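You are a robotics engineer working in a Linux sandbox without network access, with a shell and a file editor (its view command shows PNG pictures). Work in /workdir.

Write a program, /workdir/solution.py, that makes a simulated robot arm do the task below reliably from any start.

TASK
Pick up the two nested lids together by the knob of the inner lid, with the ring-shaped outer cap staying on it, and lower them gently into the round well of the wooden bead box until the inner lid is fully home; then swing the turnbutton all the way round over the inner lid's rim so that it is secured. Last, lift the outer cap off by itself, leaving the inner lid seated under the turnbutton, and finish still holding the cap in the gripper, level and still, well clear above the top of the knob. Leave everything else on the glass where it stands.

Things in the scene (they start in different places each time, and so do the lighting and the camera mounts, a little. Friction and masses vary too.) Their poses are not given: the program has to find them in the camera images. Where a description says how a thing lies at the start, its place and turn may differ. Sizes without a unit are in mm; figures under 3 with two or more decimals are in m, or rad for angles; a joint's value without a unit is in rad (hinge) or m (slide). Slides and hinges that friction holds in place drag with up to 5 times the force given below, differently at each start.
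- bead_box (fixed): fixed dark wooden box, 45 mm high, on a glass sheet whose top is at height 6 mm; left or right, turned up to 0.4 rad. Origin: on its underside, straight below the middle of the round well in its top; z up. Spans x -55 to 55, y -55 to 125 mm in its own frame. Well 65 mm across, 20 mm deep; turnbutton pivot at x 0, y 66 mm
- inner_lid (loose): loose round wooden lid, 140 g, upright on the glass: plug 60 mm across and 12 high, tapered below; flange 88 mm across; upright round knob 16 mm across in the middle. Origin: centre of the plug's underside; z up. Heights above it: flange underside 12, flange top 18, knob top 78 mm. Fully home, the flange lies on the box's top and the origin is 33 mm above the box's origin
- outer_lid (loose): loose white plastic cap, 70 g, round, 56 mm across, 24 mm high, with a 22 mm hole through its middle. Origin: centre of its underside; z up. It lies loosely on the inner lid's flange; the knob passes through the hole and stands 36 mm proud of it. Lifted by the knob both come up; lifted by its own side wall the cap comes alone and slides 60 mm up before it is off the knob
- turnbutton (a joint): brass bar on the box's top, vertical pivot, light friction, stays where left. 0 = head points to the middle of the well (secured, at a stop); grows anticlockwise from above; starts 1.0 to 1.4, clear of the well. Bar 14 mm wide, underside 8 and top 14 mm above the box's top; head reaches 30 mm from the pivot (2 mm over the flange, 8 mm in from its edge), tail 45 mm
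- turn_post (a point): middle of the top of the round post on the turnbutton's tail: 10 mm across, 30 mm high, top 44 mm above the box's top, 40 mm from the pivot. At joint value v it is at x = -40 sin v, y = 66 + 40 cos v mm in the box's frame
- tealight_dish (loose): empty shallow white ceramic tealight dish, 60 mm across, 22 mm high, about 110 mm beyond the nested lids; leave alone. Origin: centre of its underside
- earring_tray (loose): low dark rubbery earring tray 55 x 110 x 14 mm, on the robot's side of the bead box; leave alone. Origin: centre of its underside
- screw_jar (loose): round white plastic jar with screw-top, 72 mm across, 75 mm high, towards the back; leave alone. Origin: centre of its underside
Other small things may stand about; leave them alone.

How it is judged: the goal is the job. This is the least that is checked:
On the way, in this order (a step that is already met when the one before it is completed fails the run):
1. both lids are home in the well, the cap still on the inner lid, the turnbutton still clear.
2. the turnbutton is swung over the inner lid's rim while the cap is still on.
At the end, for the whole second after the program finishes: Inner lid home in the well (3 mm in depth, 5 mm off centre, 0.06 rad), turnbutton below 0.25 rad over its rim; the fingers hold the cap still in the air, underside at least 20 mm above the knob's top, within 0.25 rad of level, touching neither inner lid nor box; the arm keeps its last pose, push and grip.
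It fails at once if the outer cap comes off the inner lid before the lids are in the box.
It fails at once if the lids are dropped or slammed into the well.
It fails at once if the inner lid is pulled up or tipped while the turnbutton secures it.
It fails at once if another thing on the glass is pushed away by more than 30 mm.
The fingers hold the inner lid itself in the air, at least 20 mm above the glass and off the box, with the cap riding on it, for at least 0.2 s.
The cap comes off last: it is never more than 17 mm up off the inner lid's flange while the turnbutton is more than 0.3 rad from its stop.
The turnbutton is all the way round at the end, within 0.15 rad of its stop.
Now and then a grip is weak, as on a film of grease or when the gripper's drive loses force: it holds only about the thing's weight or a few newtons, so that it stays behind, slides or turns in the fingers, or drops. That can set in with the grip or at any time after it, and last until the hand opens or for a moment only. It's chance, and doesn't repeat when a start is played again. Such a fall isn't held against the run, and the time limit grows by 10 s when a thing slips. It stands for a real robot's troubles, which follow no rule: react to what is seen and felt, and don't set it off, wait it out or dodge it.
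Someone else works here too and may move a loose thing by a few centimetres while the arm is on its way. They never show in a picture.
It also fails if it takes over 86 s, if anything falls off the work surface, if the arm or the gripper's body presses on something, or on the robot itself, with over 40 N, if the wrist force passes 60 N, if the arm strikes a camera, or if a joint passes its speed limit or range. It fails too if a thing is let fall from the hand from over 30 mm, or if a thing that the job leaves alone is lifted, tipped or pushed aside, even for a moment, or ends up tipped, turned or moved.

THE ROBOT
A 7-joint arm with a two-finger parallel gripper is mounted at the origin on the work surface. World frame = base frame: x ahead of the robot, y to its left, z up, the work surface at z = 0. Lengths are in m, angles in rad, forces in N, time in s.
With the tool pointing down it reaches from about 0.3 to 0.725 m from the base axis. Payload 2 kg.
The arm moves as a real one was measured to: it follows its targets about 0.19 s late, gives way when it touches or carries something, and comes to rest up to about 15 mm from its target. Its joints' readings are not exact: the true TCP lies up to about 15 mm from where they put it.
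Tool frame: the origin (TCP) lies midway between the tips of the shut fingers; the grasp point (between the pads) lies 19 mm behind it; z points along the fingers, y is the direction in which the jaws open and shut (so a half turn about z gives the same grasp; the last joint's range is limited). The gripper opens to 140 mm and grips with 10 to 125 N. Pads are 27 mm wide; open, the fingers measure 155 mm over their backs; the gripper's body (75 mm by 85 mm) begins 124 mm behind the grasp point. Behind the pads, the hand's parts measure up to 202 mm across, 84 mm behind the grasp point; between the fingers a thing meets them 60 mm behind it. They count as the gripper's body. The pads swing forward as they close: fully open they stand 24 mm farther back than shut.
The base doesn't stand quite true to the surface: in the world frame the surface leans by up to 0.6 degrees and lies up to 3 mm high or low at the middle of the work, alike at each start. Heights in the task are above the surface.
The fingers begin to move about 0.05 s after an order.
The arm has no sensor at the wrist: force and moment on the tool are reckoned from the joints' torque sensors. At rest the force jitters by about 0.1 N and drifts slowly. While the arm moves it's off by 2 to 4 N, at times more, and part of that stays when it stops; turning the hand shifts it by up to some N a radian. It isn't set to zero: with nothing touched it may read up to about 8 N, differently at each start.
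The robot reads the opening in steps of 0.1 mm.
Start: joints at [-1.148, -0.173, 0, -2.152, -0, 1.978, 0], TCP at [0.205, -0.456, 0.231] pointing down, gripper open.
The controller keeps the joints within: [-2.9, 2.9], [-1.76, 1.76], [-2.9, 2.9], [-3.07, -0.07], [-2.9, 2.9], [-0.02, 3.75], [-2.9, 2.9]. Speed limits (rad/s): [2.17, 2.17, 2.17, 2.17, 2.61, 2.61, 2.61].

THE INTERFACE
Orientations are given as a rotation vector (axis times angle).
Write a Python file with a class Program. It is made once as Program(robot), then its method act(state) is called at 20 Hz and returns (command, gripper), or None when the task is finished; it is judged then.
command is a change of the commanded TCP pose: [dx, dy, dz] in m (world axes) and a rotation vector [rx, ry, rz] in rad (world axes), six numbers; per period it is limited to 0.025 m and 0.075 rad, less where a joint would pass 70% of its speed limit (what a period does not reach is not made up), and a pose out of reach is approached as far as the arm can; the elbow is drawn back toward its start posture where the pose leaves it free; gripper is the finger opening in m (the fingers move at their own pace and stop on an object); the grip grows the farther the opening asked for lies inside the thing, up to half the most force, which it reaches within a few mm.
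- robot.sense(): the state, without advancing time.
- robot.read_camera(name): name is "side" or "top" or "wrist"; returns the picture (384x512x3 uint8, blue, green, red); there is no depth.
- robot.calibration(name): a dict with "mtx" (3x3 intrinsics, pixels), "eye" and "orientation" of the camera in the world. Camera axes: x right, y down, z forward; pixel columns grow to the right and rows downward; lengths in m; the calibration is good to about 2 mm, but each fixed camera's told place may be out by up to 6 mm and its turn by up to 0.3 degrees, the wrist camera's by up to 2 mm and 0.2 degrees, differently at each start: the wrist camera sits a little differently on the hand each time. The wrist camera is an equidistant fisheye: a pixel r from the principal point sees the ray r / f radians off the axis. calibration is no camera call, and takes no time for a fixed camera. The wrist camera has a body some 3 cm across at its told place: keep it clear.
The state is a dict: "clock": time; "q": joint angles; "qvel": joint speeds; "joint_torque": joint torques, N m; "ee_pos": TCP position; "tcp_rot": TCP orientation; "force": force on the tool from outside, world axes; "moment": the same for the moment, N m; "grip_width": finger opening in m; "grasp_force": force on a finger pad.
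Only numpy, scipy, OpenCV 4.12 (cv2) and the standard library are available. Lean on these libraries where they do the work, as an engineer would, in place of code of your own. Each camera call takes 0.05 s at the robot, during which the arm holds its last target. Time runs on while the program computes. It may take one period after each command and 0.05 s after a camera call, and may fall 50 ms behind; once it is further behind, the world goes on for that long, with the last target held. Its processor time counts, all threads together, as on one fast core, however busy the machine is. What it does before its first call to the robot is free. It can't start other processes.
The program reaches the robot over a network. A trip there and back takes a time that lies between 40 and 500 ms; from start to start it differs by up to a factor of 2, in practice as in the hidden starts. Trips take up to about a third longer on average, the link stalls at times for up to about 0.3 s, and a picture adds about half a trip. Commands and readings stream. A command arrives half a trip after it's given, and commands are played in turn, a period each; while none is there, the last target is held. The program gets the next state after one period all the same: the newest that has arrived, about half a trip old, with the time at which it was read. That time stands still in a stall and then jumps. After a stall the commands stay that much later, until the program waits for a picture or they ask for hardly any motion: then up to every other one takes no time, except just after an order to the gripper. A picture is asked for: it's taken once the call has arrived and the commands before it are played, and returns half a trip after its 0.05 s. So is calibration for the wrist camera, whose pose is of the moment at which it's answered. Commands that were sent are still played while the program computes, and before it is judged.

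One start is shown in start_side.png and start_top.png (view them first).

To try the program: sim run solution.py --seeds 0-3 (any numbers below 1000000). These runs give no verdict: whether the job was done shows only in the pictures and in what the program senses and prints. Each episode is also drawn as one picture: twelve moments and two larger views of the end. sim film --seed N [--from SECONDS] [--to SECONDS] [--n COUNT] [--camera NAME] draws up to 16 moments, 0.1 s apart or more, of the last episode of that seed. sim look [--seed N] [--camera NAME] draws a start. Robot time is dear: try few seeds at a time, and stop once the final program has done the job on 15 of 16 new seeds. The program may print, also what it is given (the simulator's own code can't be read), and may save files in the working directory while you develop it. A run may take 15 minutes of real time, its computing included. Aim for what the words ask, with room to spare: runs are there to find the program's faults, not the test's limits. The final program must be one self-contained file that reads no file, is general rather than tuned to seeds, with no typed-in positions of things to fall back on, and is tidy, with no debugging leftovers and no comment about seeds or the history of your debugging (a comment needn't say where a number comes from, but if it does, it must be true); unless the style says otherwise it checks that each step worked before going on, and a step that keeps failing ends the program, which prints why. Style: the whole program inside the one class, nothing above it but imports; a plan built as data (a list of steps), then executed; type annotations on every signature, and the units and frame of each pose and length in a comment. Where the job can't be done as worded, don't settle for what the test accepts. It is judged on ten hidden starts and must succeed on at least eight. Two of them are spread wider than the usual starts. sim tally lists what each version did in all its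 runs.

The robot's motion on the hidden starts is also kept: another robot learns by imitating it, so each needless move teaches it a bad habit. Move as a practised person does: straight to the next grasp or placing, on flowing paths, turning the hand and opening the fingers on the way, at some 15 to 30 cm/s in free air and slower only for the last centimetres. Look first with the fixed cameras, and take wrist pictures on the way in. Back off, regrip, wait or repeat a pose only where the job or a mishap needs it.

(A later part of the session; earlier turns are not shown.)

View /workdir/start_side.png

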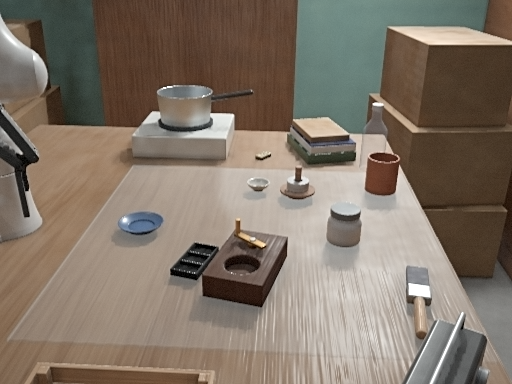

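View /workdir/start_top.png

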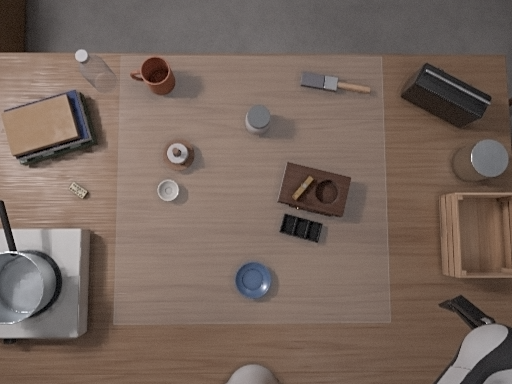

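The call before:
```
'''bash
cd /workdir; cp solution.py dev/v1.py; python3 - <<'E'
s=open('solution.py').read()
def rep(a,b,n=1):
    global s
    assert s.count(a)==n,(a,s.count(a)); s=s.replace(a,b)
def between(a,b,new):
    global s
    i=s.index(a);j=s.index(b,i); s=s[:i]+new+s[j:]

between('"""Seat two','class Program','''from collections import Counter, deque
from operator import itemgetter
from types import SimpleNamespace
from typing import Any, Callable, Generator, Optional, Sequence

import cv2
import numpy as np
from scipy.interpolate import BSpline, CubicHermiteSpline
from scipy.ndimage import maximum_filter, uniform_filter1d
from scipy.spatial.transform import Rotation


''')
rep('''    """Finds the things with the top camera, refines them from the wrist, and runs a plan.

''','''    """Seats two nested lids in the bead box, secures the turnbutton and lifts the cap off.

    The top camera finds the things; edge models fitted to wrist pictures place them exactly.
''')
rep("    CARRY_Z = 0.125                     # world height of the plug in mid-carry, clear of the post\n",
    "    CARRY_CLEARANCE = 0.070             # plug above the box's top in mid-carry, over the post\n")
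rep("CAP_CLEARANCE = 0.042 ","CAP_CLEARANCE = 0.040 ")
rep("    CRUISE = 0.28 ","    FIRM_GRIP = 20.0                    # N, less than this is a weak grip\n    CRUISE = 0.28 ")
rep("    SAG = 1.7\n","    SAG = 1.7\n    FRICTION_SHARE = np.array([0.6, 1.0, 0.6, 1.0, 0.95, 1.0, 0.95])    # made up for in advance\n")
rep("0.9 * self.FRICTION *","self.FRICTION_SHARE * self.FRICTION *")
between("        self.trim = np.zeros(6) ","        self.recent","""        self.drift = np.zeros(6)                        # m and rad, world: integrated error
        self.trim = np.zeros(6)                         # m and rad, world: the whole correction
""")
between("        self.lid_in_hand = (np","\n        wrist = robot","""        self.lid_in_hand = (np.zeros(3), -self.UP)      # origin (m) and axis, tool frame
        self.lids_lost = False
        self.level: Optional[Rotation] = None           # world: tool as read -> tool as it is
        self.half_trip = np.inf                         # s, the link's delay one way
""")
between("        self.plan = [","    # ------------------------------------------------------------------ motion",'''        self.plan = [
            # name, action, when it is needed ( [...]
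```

View /workdir/pics/a.png

View /workdir/pics/b.png

```text
seed 8: ran (16.77 s, 0.23 s of it while the program computed)
  peaks (forces smoothed over 0.04 s; joint_speed as a share of its limit): {'wrist_N': 6.63, 'joint_speed': 0.23}
  printed:
      0.2 survey     lid [532.1, -233.7, 4.8, -0.2, -0.0, 0.0, 0.0] box [430.2, 184.8, 50.3, -0.3, -0.0, 227.5, 1071.3] w 140.0 f 0 [ 0.  0. -0.]
      2.8 reach lids lid [538.3, -237.8, 10.0, 0.0, 0.0, 0.1, 0.2] box [436.3, 180.8, 55.5, -0.3, -0.0, 227.5, 1071.3] w 70.0 f 0 [ 1.2  3.6 -1.9]
      3.9 grip knob  lid [538.3, -237.8, 10.0, 0.0, 0.0, 0.1, 0.2] box [436.3, 180.8, 55.5, -0.3, -0.0, 227.5, 1071.3] w 14.3 f 28 [-0.2  0.6 -1.5]
      6.9 carry      lid [433.6, 182.4, 93.6, 6.3, 5.6, 0.3, -0.9] box [438.1, 188.2, 55.3, 4.5, -2.1, 216.5, 1070.1] w 12.7 f 61 [-1.2  0.4 -1.4]
      8.6 seat       lid [433.6, 182.4, 93.6, 6.3, 5.6, 0.3, -0.9] box [438.1, 188.2, 55.3, 4.5, -2.1, 216.5, 1070.1] w 12.7 f 61 [0.6 0.3 6.7]
      8.9 release    lid [440.1, 188.6, 43.6, 13.8, -9.3, 0.0, -0.3] box [438.3, 189.2, 55.6, 8.3, -5.0, 217.9, 1071.0] w 42.0 f 0 [-0.5  0.   0.7]
     11.3 swing      lid [440.1, 188.6, 43.6, 13.8, -9.3, 0.0, -0.3] box [438.3, 189.2, 55.6, 8.3, -5.0, 217.9, 1071.0] w 14.0 f 3 [-16.7  -3.5  -1. ]
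     12.7 reach cap  lid [440.0, 188.8, 43.1, 9.2, -12.4, -0.1, -0.4] box [438.1, 189.5, 55.6, 11.9, -5.0, 217.7, 6.9] w 90.0 f 0 [-0.8 -1.9 -1.2]
     12.7 check turnbutton lid [440.0, 188.8, 43.1, 9.2, -12.4, -0.1, -0.4] box [438.1, 189.5, 55.6, 11.9, -5.0, 217.7, 6.9] w 90.0 f 0 [-0.8 -1.9 -1.2]
     13.4 grip cap   lid [440.0, 188.8, 43.1, 9.2, -12.4, -0.1, -0.4] box [438.1, 189.5, 55.6, 11.9, -5.0, 217.7, 6.9] w 51.9 f 51 [1.7 0.2 1.6]
     15.4 lift cap   lid [440.0, 188.8, 43.1, 9.2, -12.4, -0.1, -0.4] box [438.1, 189.5, 55.6, 11.9, -5.0, 217.7, 6.9] w 51.3 f 63 [ 0.1 -0.9  2.2]
    Done: lid seated and secured, cap held above the knob.
seed 9: ran (33.47 s, 0.29 s of it while the program computed)
  peaks (forces smoothed over 0.04 s; joint_speed as a share of its limit): {'wrist_N': 5.44, 'joint_speed': 0.34}
  printed:
      0.3 survey     lid [544.9, 187.7, 4.8, 0.2, -0.2, 0.0, 0.1] box [630.7, -208.0, 50.9, -0.5, -0.2, 220.1, 1368.9] w 140.0 f 0 [-0.  0. -0.]
      4.1 reach lids lid [547.1, 185.5, 8.5, 0.0, 0.0, 0.3, 0.1] box [632.8, -210.3, 54.6, -0.5, -0.2, 220.1, 1368.9] w 70.0 f 0 [-1.9  2.6 -1.6]
      5.3 grip knob  lid [547.1, 185.5, 8.5, 0.0, 0.0, 0.3, 0.1] box [632.8, -210.3, 54.6, -0.5, -0.2, 220.1, 1368.9] w 13.3 f 47 [-0.8 -0.5 -1.3]
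      8.2 carry      lid [630.8, -211.8, 92.3, 3.6, -4.7, 0.2, -0.9] box [630.5, -215.3, 57.1, -9.5, -0.8, 206.4, 1370.6] w 12.7 f 61 [-1.9 -2.1 -3.1]
      9.8 seat       lid [630.8, -211.8, 92.3, 3.6, -4.7, 0.2, -0.9] box [630.5, -215.3, 57.1, -9.5, -0.8, 206.4, 1370.6] w 12.7 f 61 [0.8 0.7 9.1]
     10.2 release    lid [630.7, -215.6, 46.6, -12.2, 7.9, 0.2, -0.3] box [631.1, -214.9, 58.8, -13.7, -0.2, 206.9, 1367.7] w 42.0 f 0 [-0.2  0.5  0.9]
     13.3 swing      lid [630.7, -215.6, 46.6, -12.2, 7.9, 0.2, -0.3] box [631.1, -214.9, 58.8, -13.7, -0.2, 206.9, 1367.7] w 14.0 f 2 [-15.9  -0.9  -0.5]
     14.8 reach cap  lid [631.6, -215.4, 45.4, -15.7, -3.3, -0.3, -0.4] box [631.8, -214.7, 58.3, -10.4, 7.2, 207.9, -1.0] w 90.0 f 0 [-1.4 -1.1 -1.8]
     14.8 check turnbutton lid [631.6, -215.4, 45.4, -15.7, -3.3, -0.3, -0.4] box [631.8, -214.7, 58.3, -10.4, 7.2, 207.9, -1.0] w 90.0 f 0 [-1.4 -1.1 -1.8]
     15.4 grip cap   lid [631.6, -215.4, 45.4, -15.7, -3.3, -0.3, -0.4] box [631.8, -214.7, 58.3, -10.4, 7.2, 207.9, -1.0] w 53.1 f 42 [-0.   0.1  2.1]
     17.5 lift cap   lid [631.6, -215.4, 45.4, -15.7, -3.3, -0.3, -0.4] box [631.8, -214.7, 58.3, -10.4, 7.2, 207.9, -1.0] w 52.0 f 62 [-0.1  0.3  1.4]
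    17.5 s, lift cap: the cap is held badly: slid 7 mm, tilted 0.00 rad
     19.8 put cap back lid [631.6, -215.4, 45.4, -15.7, -3.3, -0.3, -0.4] box [631.8, -214.7, 58.3, -10.4, 7.2, 207.9, -1.0] w 52.0 f 62 [-0.   0.1 -1. ]
     20.6 reach cap  lid [630.9, -215.4, 45.4, -22.5, -3.4, -2.3, 0.9] box [631.2, -214.6, 58.2, -9.5, 8.6, 208.0, -2.0] w 90.0 f 0 [-1.3  0.7 -0.3]
     20.6 check turnbutton lid [630.9, -215.4, 45.4, -22.5, -3.4, -2.3, 0.9] box [631.2, -214.6, 58.2, -9.5, 8.6, 208.0, -2.0] w 90.0 f 0 [-1.3  0.7 -0.3]
     21.3 grip cap   lid [630.9, -215.4, 45.4, -22.5, -3.4, -2.3, 0.9] box [631.2, -214.6, 58.2, -9.5, 8.6, 208.0, -2.0] w 53.1 f 42 [ 1.5 -0.6  1.3]
     23.4 lift cap   lid [630.9, -215.4, 45.4, -22.5, -3.4, -2.3, 0.9] box [631.2, -214.6, 58.2, -9.5, 8.6, 208.0, -2.0] w 52.0 f 62 [-0.4 -0.1  1.4]
    23.4 s, lift cap: the cap is held badly: slid -2 mm, tilted 0.45 rad
     25.6 put cap back lid [630.9, -215.4, 45.4, -22.5, -3.4, -2.3, 0.9] box [631.2, -214.6, 58.2, -9.5, 8.6, 208.0, -2.0] w 52.0 f 62 [-0.   0.4 -0.7]
     26.4 reach cap  lid [631.0, -215.4, 45.6, -20.5, -2.8, -2.3, 1.3] box [631.4, -214.7, 58.5, -9.8, 8.1, 207.9, -1.0] w 90.0 f 0 [-1.   0.9  0.6]
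     26.4 check turnbutton lid [631.0, -215.4, 45.6, -20.5, -2.8, -2.3, 1.3] box [631.4, -214.7, 58.5, -9.8, 8.1, 207.9, -1.0] w 90.0 f 0 [-1.   0.9  0.6]
     27.0 grip cap   lid [631.0, -215.4, 45.6, -20.5, -2.8, -2.3, 1.3] box [631.4, -214.7, 58.5, -9.8, 8.1, 207.9, -1.0] w 53.1 f 42 [ 1.4 -0.2  1.5]
     27.8 lift cap   lid [631.0, -215.4, 45.6, -20.5, -2.8, -2.3, 1.3] box [631.4, -214.7, 58.5, -9.8, 8.1, 207.9, -1.0] w 48.9 f 0 [  0.5  -1.3 -22.4]
    27.8 s, lift cap: it slipped out of the fingers
     29.3 reach cap  lid [631.1, -215.3, 45.9, -19.8, -1.9, -0.3, 2.4] box [631.7, -214.7, 58.5, -10.0, 7.1, 208.3, -1.2] w 90.0 f 0 [-0.6  0.4 -3.4]
     29.3 check turnbutton lid [631.1, -215.3, 45.9, -19.8, -1.9, -0.3, 2.4] box [631.7, -214.7, 58.5, -10.0, 7.1, 208.3, -1.2] w 90.0 f 0 [-0.6  0.4 -3.4]
     29.9 grip cap   lid [631.1, -215.3, 45.9, -19.8, -1.9, -0.3, 2.4] box [631.7, -214.7, 58.5, -10.0, 7.1, 208.3, -1.2] w 52.8 f 33 [-0.   0.1  3.3]
     32.0 lift cap   lid [631.1, -215.3, 45.9, -19.8, -1.9, -0.3, 2.4] box [631.7, -214.7, 58.5, -10.0, 7.1, 208.3, -1.2] w 51.3 f 62 [-0.3 -0.   1.4]
    32.0 s, lift cap: the cap is held badly: slid 1 mm, tilted 0.45 rad
    Giving up: 'lift cap' keeps failing (the cap is held badly: slid 1 mm, tilted 0.45 rad).
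seed 10: ran (23.57 s, 0.24 s of it while the program computed)
  peaks (forces smoothed over 0.04 s; joint_speed as a share of its limit): {'wrist_N': 6.16, 'joint_speed': 0.32}
  printed:
      0.2 survey     lid [527.0, -285.4, 4.9, -0.2, -0.1, -0.0, 0.0] box [600.8, 91.1, 50.0, 0.1, -0.2, -285.0, 1129.1] w 140.0 f 0 [-0. -0. -0.]
      2.7 reach lids lid [532.3, -293.6, 9.2, 0.0, 0.0, -0.0, 0.3] box [606.1, 83.0, 54.3, 0.1, -0.2, -285.0, 1129.1] w 70.0 f 0 [ 1.4  3.4 -2.2]
      3.8 grip knob  lid [532.3, -293.6, 9.2, 0.0, 0.0, -0.0, 0.3] box [606.1, 83.0, 54.3, 0.1, -0.2, -285.0, 1129.1] w 13.7 f 42 [ 0.3  0.9 -1.6]
      6.6 carry      lid [602.5, 87.8, 92.3, 9.3, 5.8, 1.1, -0.7] box [608.9, 90.4, 55.9, 4.9, -2.9, -294.2, 1128.3] w 12.8 f 61 [-1.   1.2 -1.9]
      8.3 seat       lid [602.5, 87.8, 92.3, 9.3, 5.8, 1.1, -0.7] box [608.9, 90.4, 55.9, 4.9, -2.9, -294.2, 1128.3] w 12.8 f 61 [0.4 0.7 6.9]
      8.6 release    lid [611.5, 90.9, 44.3, 5.0, -6.4, 1.0, -0.1] box [610.1, 91.0, 55.5, 8.7, -6.4, -292.6, 1127.4] w 42.0 f 0 [-0.2 -0.6  0.5]
     11.1 swing      lid [611.5, 90.9, 44.3, 5.0, -6.4, 1.0, -0.1] box [610.1, 91.0, 55.5, 8.7, -6.4, -292.6, 1127.4] w 14.0 f 3 [-17.    7.8   0.1]
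     12.5 reach cap  lid [611.5, 90.6, 43.7, -4.3, -7.6, 1.0, -0.0] box [610.1, 91.2, 55.7, 5.0, -5.8, -292.4, -0.1] w 90.0 f 0 [-0.9 -1.7 -0.1]
     12.5 check turnbutton lid [611.5, 90.6, 43.7, -4.3, -7.6, 1.0, -0.0] box [610.1, 91.2, 55.7, 5.0, -5.8, -292.4, -0.1] w 90.0 f 0 [-0.9 -1.7 -0.1]
     13.1 grip cap   lid [611.5, 90.6, 43.7, -4.3, -7.6, 1.0, -0.0] box [610.1, 91.2, 55.7, 5.0, -5.8, -292.4, -0.1] w 53.8 f 47 [ 0.5 -0.4  1.5]
     14.1 lift cap   lid [611.5, 90.6, 43.7, -4.3, -7.6, 1.0, -0.0] box [610.1, 91.2, 55.7, 5.0, -5.8, -292.4, -0.1] w 52.9 f 62 [0. 0. 0.]
    14.1 s, lift cap: the hand met 12 N
     15.8 put cap back lid [611.5, 90.6, 43.7, -4.3, -7.6, 1.0, -0.0] box [610.1, 91.2, 55.7, 5.0, -5.8, -292.4, -0.1] w 52.9 f 62 [-0.5  0.3 -1.6]
     16.6 reach cap  lid [611.3, 90.3, 43.3, -18.0, -8.8, -0.3, 0.5] box [609.8, 90.9, 55.6, 5.5, -5.3, -292.9, 0.7] w 90.0 f 0 [-1.8 -0.3 -0.3]
     16.6 check turnbutton lid [611.3, 90.3, 43.3, -18.0, -8.8, -0.3, 0.5] box [609.8, 90.9, 55.6, 5.5, -5.3, -292.9, 0.7] w 90.0 f 0 [-1.8 -0.3 -0.3]
     17.2 grip cap   lid [611.3, 90.3, 43.3, -18.0, -8.8, -0.3, 0.5] box [609.8, 90.9, 55.6, 5.5, -5.3, -292.9, 0.7] w 53.8 f 48 [0.6 0.1 0.8]
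     17.5 lift cap   lid [611.3, 90.3, 43.3, -18.0, -8.8, -0.3, 0.5] box [609.8, 90.9, 55.6, 5.5, -5.3, -292.9, 0.7] w 53.0 f 62 [0. 0. 0.]
    17.5 s, lift cap: the hand met 13 N
     18.9 put cap back lid [611.3, 90.3, 43.3, -18.0, -8.8, -0.3, 0.5] box [609.8, 90.9, 55.6, 5.5, -5.3, -292.9, 0.7] w 53.0 f 62 [0.6 0.1 1. ]
     19.6 reach cap  lid [611.7, 90.5, 43.4, -10.1, -6.8, 2.7, 0.9] box [609.9, 90.8, 55.4, 5.8, -5.0, -292.8, 0.4] w 90.0 f 0 [-0.4 -0.1 -0.2]
     19.6 check turnbutton lid [611.7, 90.5, 43.4, -10.1, -6.8, 2.7, 0.9] box [609.9, 90.8, 55.4, 5.8, -5.0, -292.8, 0.4] w 90.0 f 0 [-0.4 -0.1 -0.2]
     20.2 grip cap   lid [611.7, 90.5, 43.4, -10.1, -6.8, 2.7, 0.9] box [609.9, 90.8, 55.4, 5.8, -5.0, -292.8, 0.4] w 53.8 f 47 [0.6 0.2 1.5]
     22.2 lift cap   lid [611.7, 90.5, 43.4, -10.1, -6.8, 2.7, 0.9] box [609.9, 90.8, 55.4, 5.8, -5.0, -292.8, 0.4] w 52.9 f 62 [-0.3 -0.1  1.4]
    Done: lid seated and secured, cap held above the knob.
seed 11: ran (17.34 s, 0.23 s of it while the program computed)
  peaks (forces smoothed over 0.04 s; joint_speed as a share of its limit): {'wrist_N': 5.71, 'joint_speed': 0.34}
  printed:
      0.3 survey     lid [563.7, -196.0, 5.3, -0.3, -0.2, 0.1, 0.1] box [598.4, 157.7, 50.6, -0.0, 0.0, -374.0, 1231.9] w 140.0 f 0 [ 0. -0.  0.]
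      3.0 reach lids lid [577.6, -203.2, 8.6, 0.0, 0.0, 0.3, 0.3] box [612.2, 150.5, 53.8, -0.0, 0.0, -374.0, 1231.9] w 70.0 f 0 [ 0.6  3.4 -1.9]
      4.2 grip knob  lid [577.6, -203.2, 8.6, 0.0, 0.0, 0.3, 0.3] box [612.2, 150.5, 53.8, -0.0, 0.0, -374.0, 1231.9] w 13.3 f 49 [-0.4  1.  -2.3]
      7.0 carry      lid [610.7, 155.9, 92.4, 19.9, -4.2, 0.2, -1.0] box [615.6, 157.5, 56.1, 3.3, -2.4, -392.2, 1232.6] w 12.9 f 61 [-1.1  0.5 -1.8]
      8.7 seat       lid [610.7, 155.9, 92.4, 19.9, -4.2, 0.2, -1.0] box [615.6, 157.5, 56.1, 3.3, -2.4, -392.2, 1232.6] w 12.9 f 61 [-0.4  0.7  5.6]
      9.1 release    lid [614.6, 157.8, 44.0, 4.3, -6.7, 0.2, -0.3] box [614.4, 157.9, 56.3, 8.1, -4.3, -391.2, 1235.4] w 42.0 f 0 [-0.1 -0.3  0.6]
     11.8 swing      lid [614.6, 157.8, 44.0, 4.3, -6.7, 0.2, -0.3] box [614.4, 157.9, 56.3, 8.1, -4.3, -391.2, 1235.4] w 14.0 f 3 [-15.9   8.6   0.5]
     13.2 reach cap  lid [614.4, 157.5, 43.2, -15.0, -5.0, 0.0, -0.5] box [614.2, 157.9, 55.9, 10.0, -1.9, -390.4, -1.3] w 90.0 f 0 [-0.7 -1.2 -0.2]
     13.2 check turnbutton lid [614.4, 157.5, 43.2, -15.0, -5.0, 0.0, -0.5] box [614.2, 157.9, 55.9, 10.0, -1.9, -390.4, -1.3] w 90.0 f 0 [-0.7 -1.2 -0.2]
     13.9 grip cap   lid [614.4, 157.5, 43.2, -15.0, -5.0, 0.0, -0.5] box [614.2, 157.9, 55.9, 10.0, -1.9, -390.4, -1.3] w 53.0 f 39 [ 0.6 -0.   1.6]
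     16.0 lift cap   lid [614.4, 157.5, 43.2, -15.0, -5.0, 0.0, -0.5] box [614.2, 157.9, 55.9, 10.0, -1.9, -390.4, -1.3] w 51.8 f 63 [-0.4 -0.1  1.5]
    Done: lid seated and secured, cap held above the knob.
seed 12: ran (25.47 s, 0.3 s of it while the program computed)
  peaks (forces smoothed over 0.04 s; joint_speed as a share of its limit): {'wrist_N': 5.7, 'joint_speed': 0.34}
  printed:
      0.3 survey     lid [631.5, 213.6, 4.6, 0.2, -0.2, 0.0, -0.0] box [449.3, -282.0, 50.5, -0.3, 0.0, -260.1, 1385.1] w 140.0 f 0 [-0. -0.  0.]
      4.3 reach lids lid [639.0, 210.2, 9.9, 0.0, 0.0, 0.5, -0.1] box [456.8, -285.3, 55.7, -0.3, 0.0, -260.1, 1385.1] w 70.0 f 0 [-2.3  2.4 -2.2]
      5.5 grip knob  lid [639.0, 210.2, 9.9, 0.0, 0.0, 0.5, -0.1] box [456.8, -285.3, 55.7, -0.3, 0.0, -260.1, 1385.1] w 13.3 f 47 [-0.9 -0.5 -1.5]
      8.8 carry      lid [454.8, -285.0, 95.0, 7.6, -4.8, 0.5, -0.9] box [453.8, -293.1, 56.6, -9.9, 6.0, -270.2, 1380.7] w 12.7 f 61 [-0.9 -1.  -2. ]
     10.5 seat       lid [454.8, -285.0, 95.0, 7.6, -4.8, 0.5, -0.9] box [453.8, -293.1, 56.6, -9.9, 6.0, -270.2, 1380.7] w 12.7 f 62 [ 0.8 -0.4  8.8]
     10.9 release    lid [454.5, -294.3, 46.4, -15.2, 9.9, 0.5, -0.4] box [455.1, -292.2, 58.4, -16.2, 10.0, -270.1, 1375.7] w 42.0 f 0 [0.1 0.6 0.8]
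     14.0 swing      lid [454.5, -294.3, 46.4, -15.2, 9.9, 0.5, -0.4] box [455.1, -292.2, 58.4, -16.2, 10.0, -270.1, 1375.7] w 14.0 f 2 [-14.    4.4  -1.8]
     15.5 reach cap  lid [455.5, -293.8, 46.5, -19.7, 11.3, 0.0, -0.2] box [456.3, -291.8, 58.5, -11.8, 13.3, -268.4, 2.2] w 90.0 f 0 [-1.9 -0.3 -1.3]
     15.5 check turnbutton lid [455.5, -293.8, 46.5, -19.7, 11.3, 0.0, -0.2] box [456.3, -291.8, 58.5, -11.8, 13.3, -268.4, 2.2] w 90.0 f 0 [-1.9 -0.3 -1.3]
     16.1 grip cap   lid [455.5, -293.8, 46.5, -19.7, 11.3, 0.0, -0.2] box [456.3, -291.8, 58.5, -11.8, 13.3, -268.4, 2.2] w 53.5 f 51 [ 0.3 -0.7  1.1]
     18.2 lift cap   lid [455.5, -293.8, 46.5, -19.7, 11.3, 0.0, -0.2] box [456.3, -291.8, 58.5, -11.8, 13.3, -268.4, 2.2] w 52.8 f 62 [-0.1  0.4  1.9]
    18.2 s, lift cap: the cap is held badly: slid 8 mm, tilted 0.22 rad
     20.5 put cap back lid [455.5, -293.8, 46.5, -19.7, 11.3, 0.0, -0.2] box [456.3, -291.8, 58.5, -11.8, 13.3, -268.4, 2.2] w 52.8 f 62 [-0.2  0.  -1.1]
     21.3 reach cap  lid [454.8, -293.8, 46.4, -20.7, 12.3, -2.3, 1.0] box [455.9, -292.0, 58.4, -11.3, 13.5, -268.3, -2.7] w 90.0 f 0 [-1.3  0.9 -0.4]
     21.3 check turnbutton lid [454.8, -293.8, 46.4, -20.7, 12.3, -2.3, 1.0] box [455.9, -292.0, 58.4, -11.3, 13.5, -268.3, -2.7] w 90.0 f 0 [-1.3  0.9 -0.4]
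     22.0 grip cap   lid [454.8, -293.8, 46.4, -20.7, 12.3, -2.3, 1.0] box [455.9, -292.0, 58.4, -11.3, 13.5, -268.3, -2.7] w 53.5 f 51 [ 1.  -0.7  1.5]
     24.1 lift cap   lid [454.8, -293.8, 46.4, -20.7, 12.3, -2.3, 1.0] box [455.9, -292.0, 58.4, -11.3, 13.5, -268.3, -2.7] w 52.8 f 62 [-0.   0.4  1.9]
    Done: lid seated and secured, cap held above the knob.
seed 13: ran (19.9 s, 0.28 s of it while the program computed)
  peaks (forces smoothed over 0.04 s; joint_speed as a share of its limit): {'wrist_N': 5.52, 'joint_speed': 0.34}
  printed:
      0.3 survey     lid [588.7, 248.6, 4.9, 0.2, -0.2, -0.0, 0.1] box [512.7, -239.7, 51.4, -0.6, 0.2, -191.1, 1406.2] w 140.0 f 0 [ 0. -0.  0.]
      4.4 reach lids lid [594.3, 245.0, 9.2, 0.0, 0.0, 0.3, -0.1] box [518.2, -243.2, 55.7, -0.6, 0.2, -191.1, 1406.2] w 70.0 f 0 [-2.4  2.  -1.7]
      5.7 grip knob  lid [594.3, 245.0, 9.2, 0.0, 0.0, 0.3, -0.1] box [518.2, -243.2, 55.7, -0.6, 0.2, -191.1, 1406.2] w 12.7 f 62 [-1.  -0.8 -0.7]
      8.9 carry      lid [518.3, -243.4, 94.7, 8.3, -11.0, 0.1, -1.0] box [514.7, -247.9, 57.1, -10.7, 3.7, -204.7, 1401.5] w 12.5 f 61 [-0.2 -1.1 -1.6]
     10.6 seat       lid [518.3, -243.4, 94.7, 8.3, -11.0, 0.1, -1.0] box [514.7, -247.9, 57.1, -10.7, 3.7, -204.7, 1401.5] w 12.5 f 61 [ 0.8 -0.2  8.4]
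     11.0 release    lid [514.5, -249.1, 46.0, -7.9, 13.0, 0.0, -0.4] box [514.7, -247.3, 58.4, -16.3, 6.7, -204.3, 1398.4] w 42.0 f 0 [-0.1  0.7  0.7]
     14.1 swing      lid [514.5, -249.1, 46.0, -7.9, 13.0, 0.0, -0.4] box [514.7, -247.3, 58.4, -16.3, 6.7, -204.3, 1398.4] w 14.0 f 2 [-14.7   3.7  -0.8]
     15.7 reach cap  lid [515.5, -248.5, 45.9, -14.8, 10.6, -0.3, -0.4] box [515.8, -246.7, 58.3, -11.5, 10.8, -202.4, 0.2] w 90.0 f 0 [-2.2 -0.7 -1.4]
     15.7 check turnbutton lid [515.5, -248.5, 45.9, -14.8, 10.6, -0.3, -0.4] box [515.8, -246.7, 58.3, -11.5, 10.8, -202.4, 0.2] w 90.0 f 0 [-2.2 -0.7 -1.4]
     16.4 grip cap   lid [515.5, -248.5, 45.9, -14.8, 10.6, -0.3, -0.4] box [515.8, -246.7, 58.3, -11.5, 10.8, -202.4, 0.2] w 52.9 f 46 [ 0.2 -0.9  1.7]
     18.5 lift cap   lid [515.5, -248.5, 45.9, -14.8, 10.6, -0.3, -0.4] box [515.8, -246.7, 58.3, -11.5, 10.8, -202.4, 0.2] w 51.9 f 62 [-0.1  0.4  1.4]
    Done: lid seated and secured, cap held above the knob.
seed 8 drawn, picture: /workdir/pics/film_40_8.png
seed 9 drawn, picture: /workdir/pics/film_40_9.png
seed 10 drawn, picture: /workdir/pics/film_40_10.png
seed 11 drawn, picture: /workdir/pics/film_40_11.png
seed 12 drawn, picture: /workdir/pics/film_40_12.png
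seed 13 drawn, picture: /workdir/pics/film_40_13.png
6 run
```

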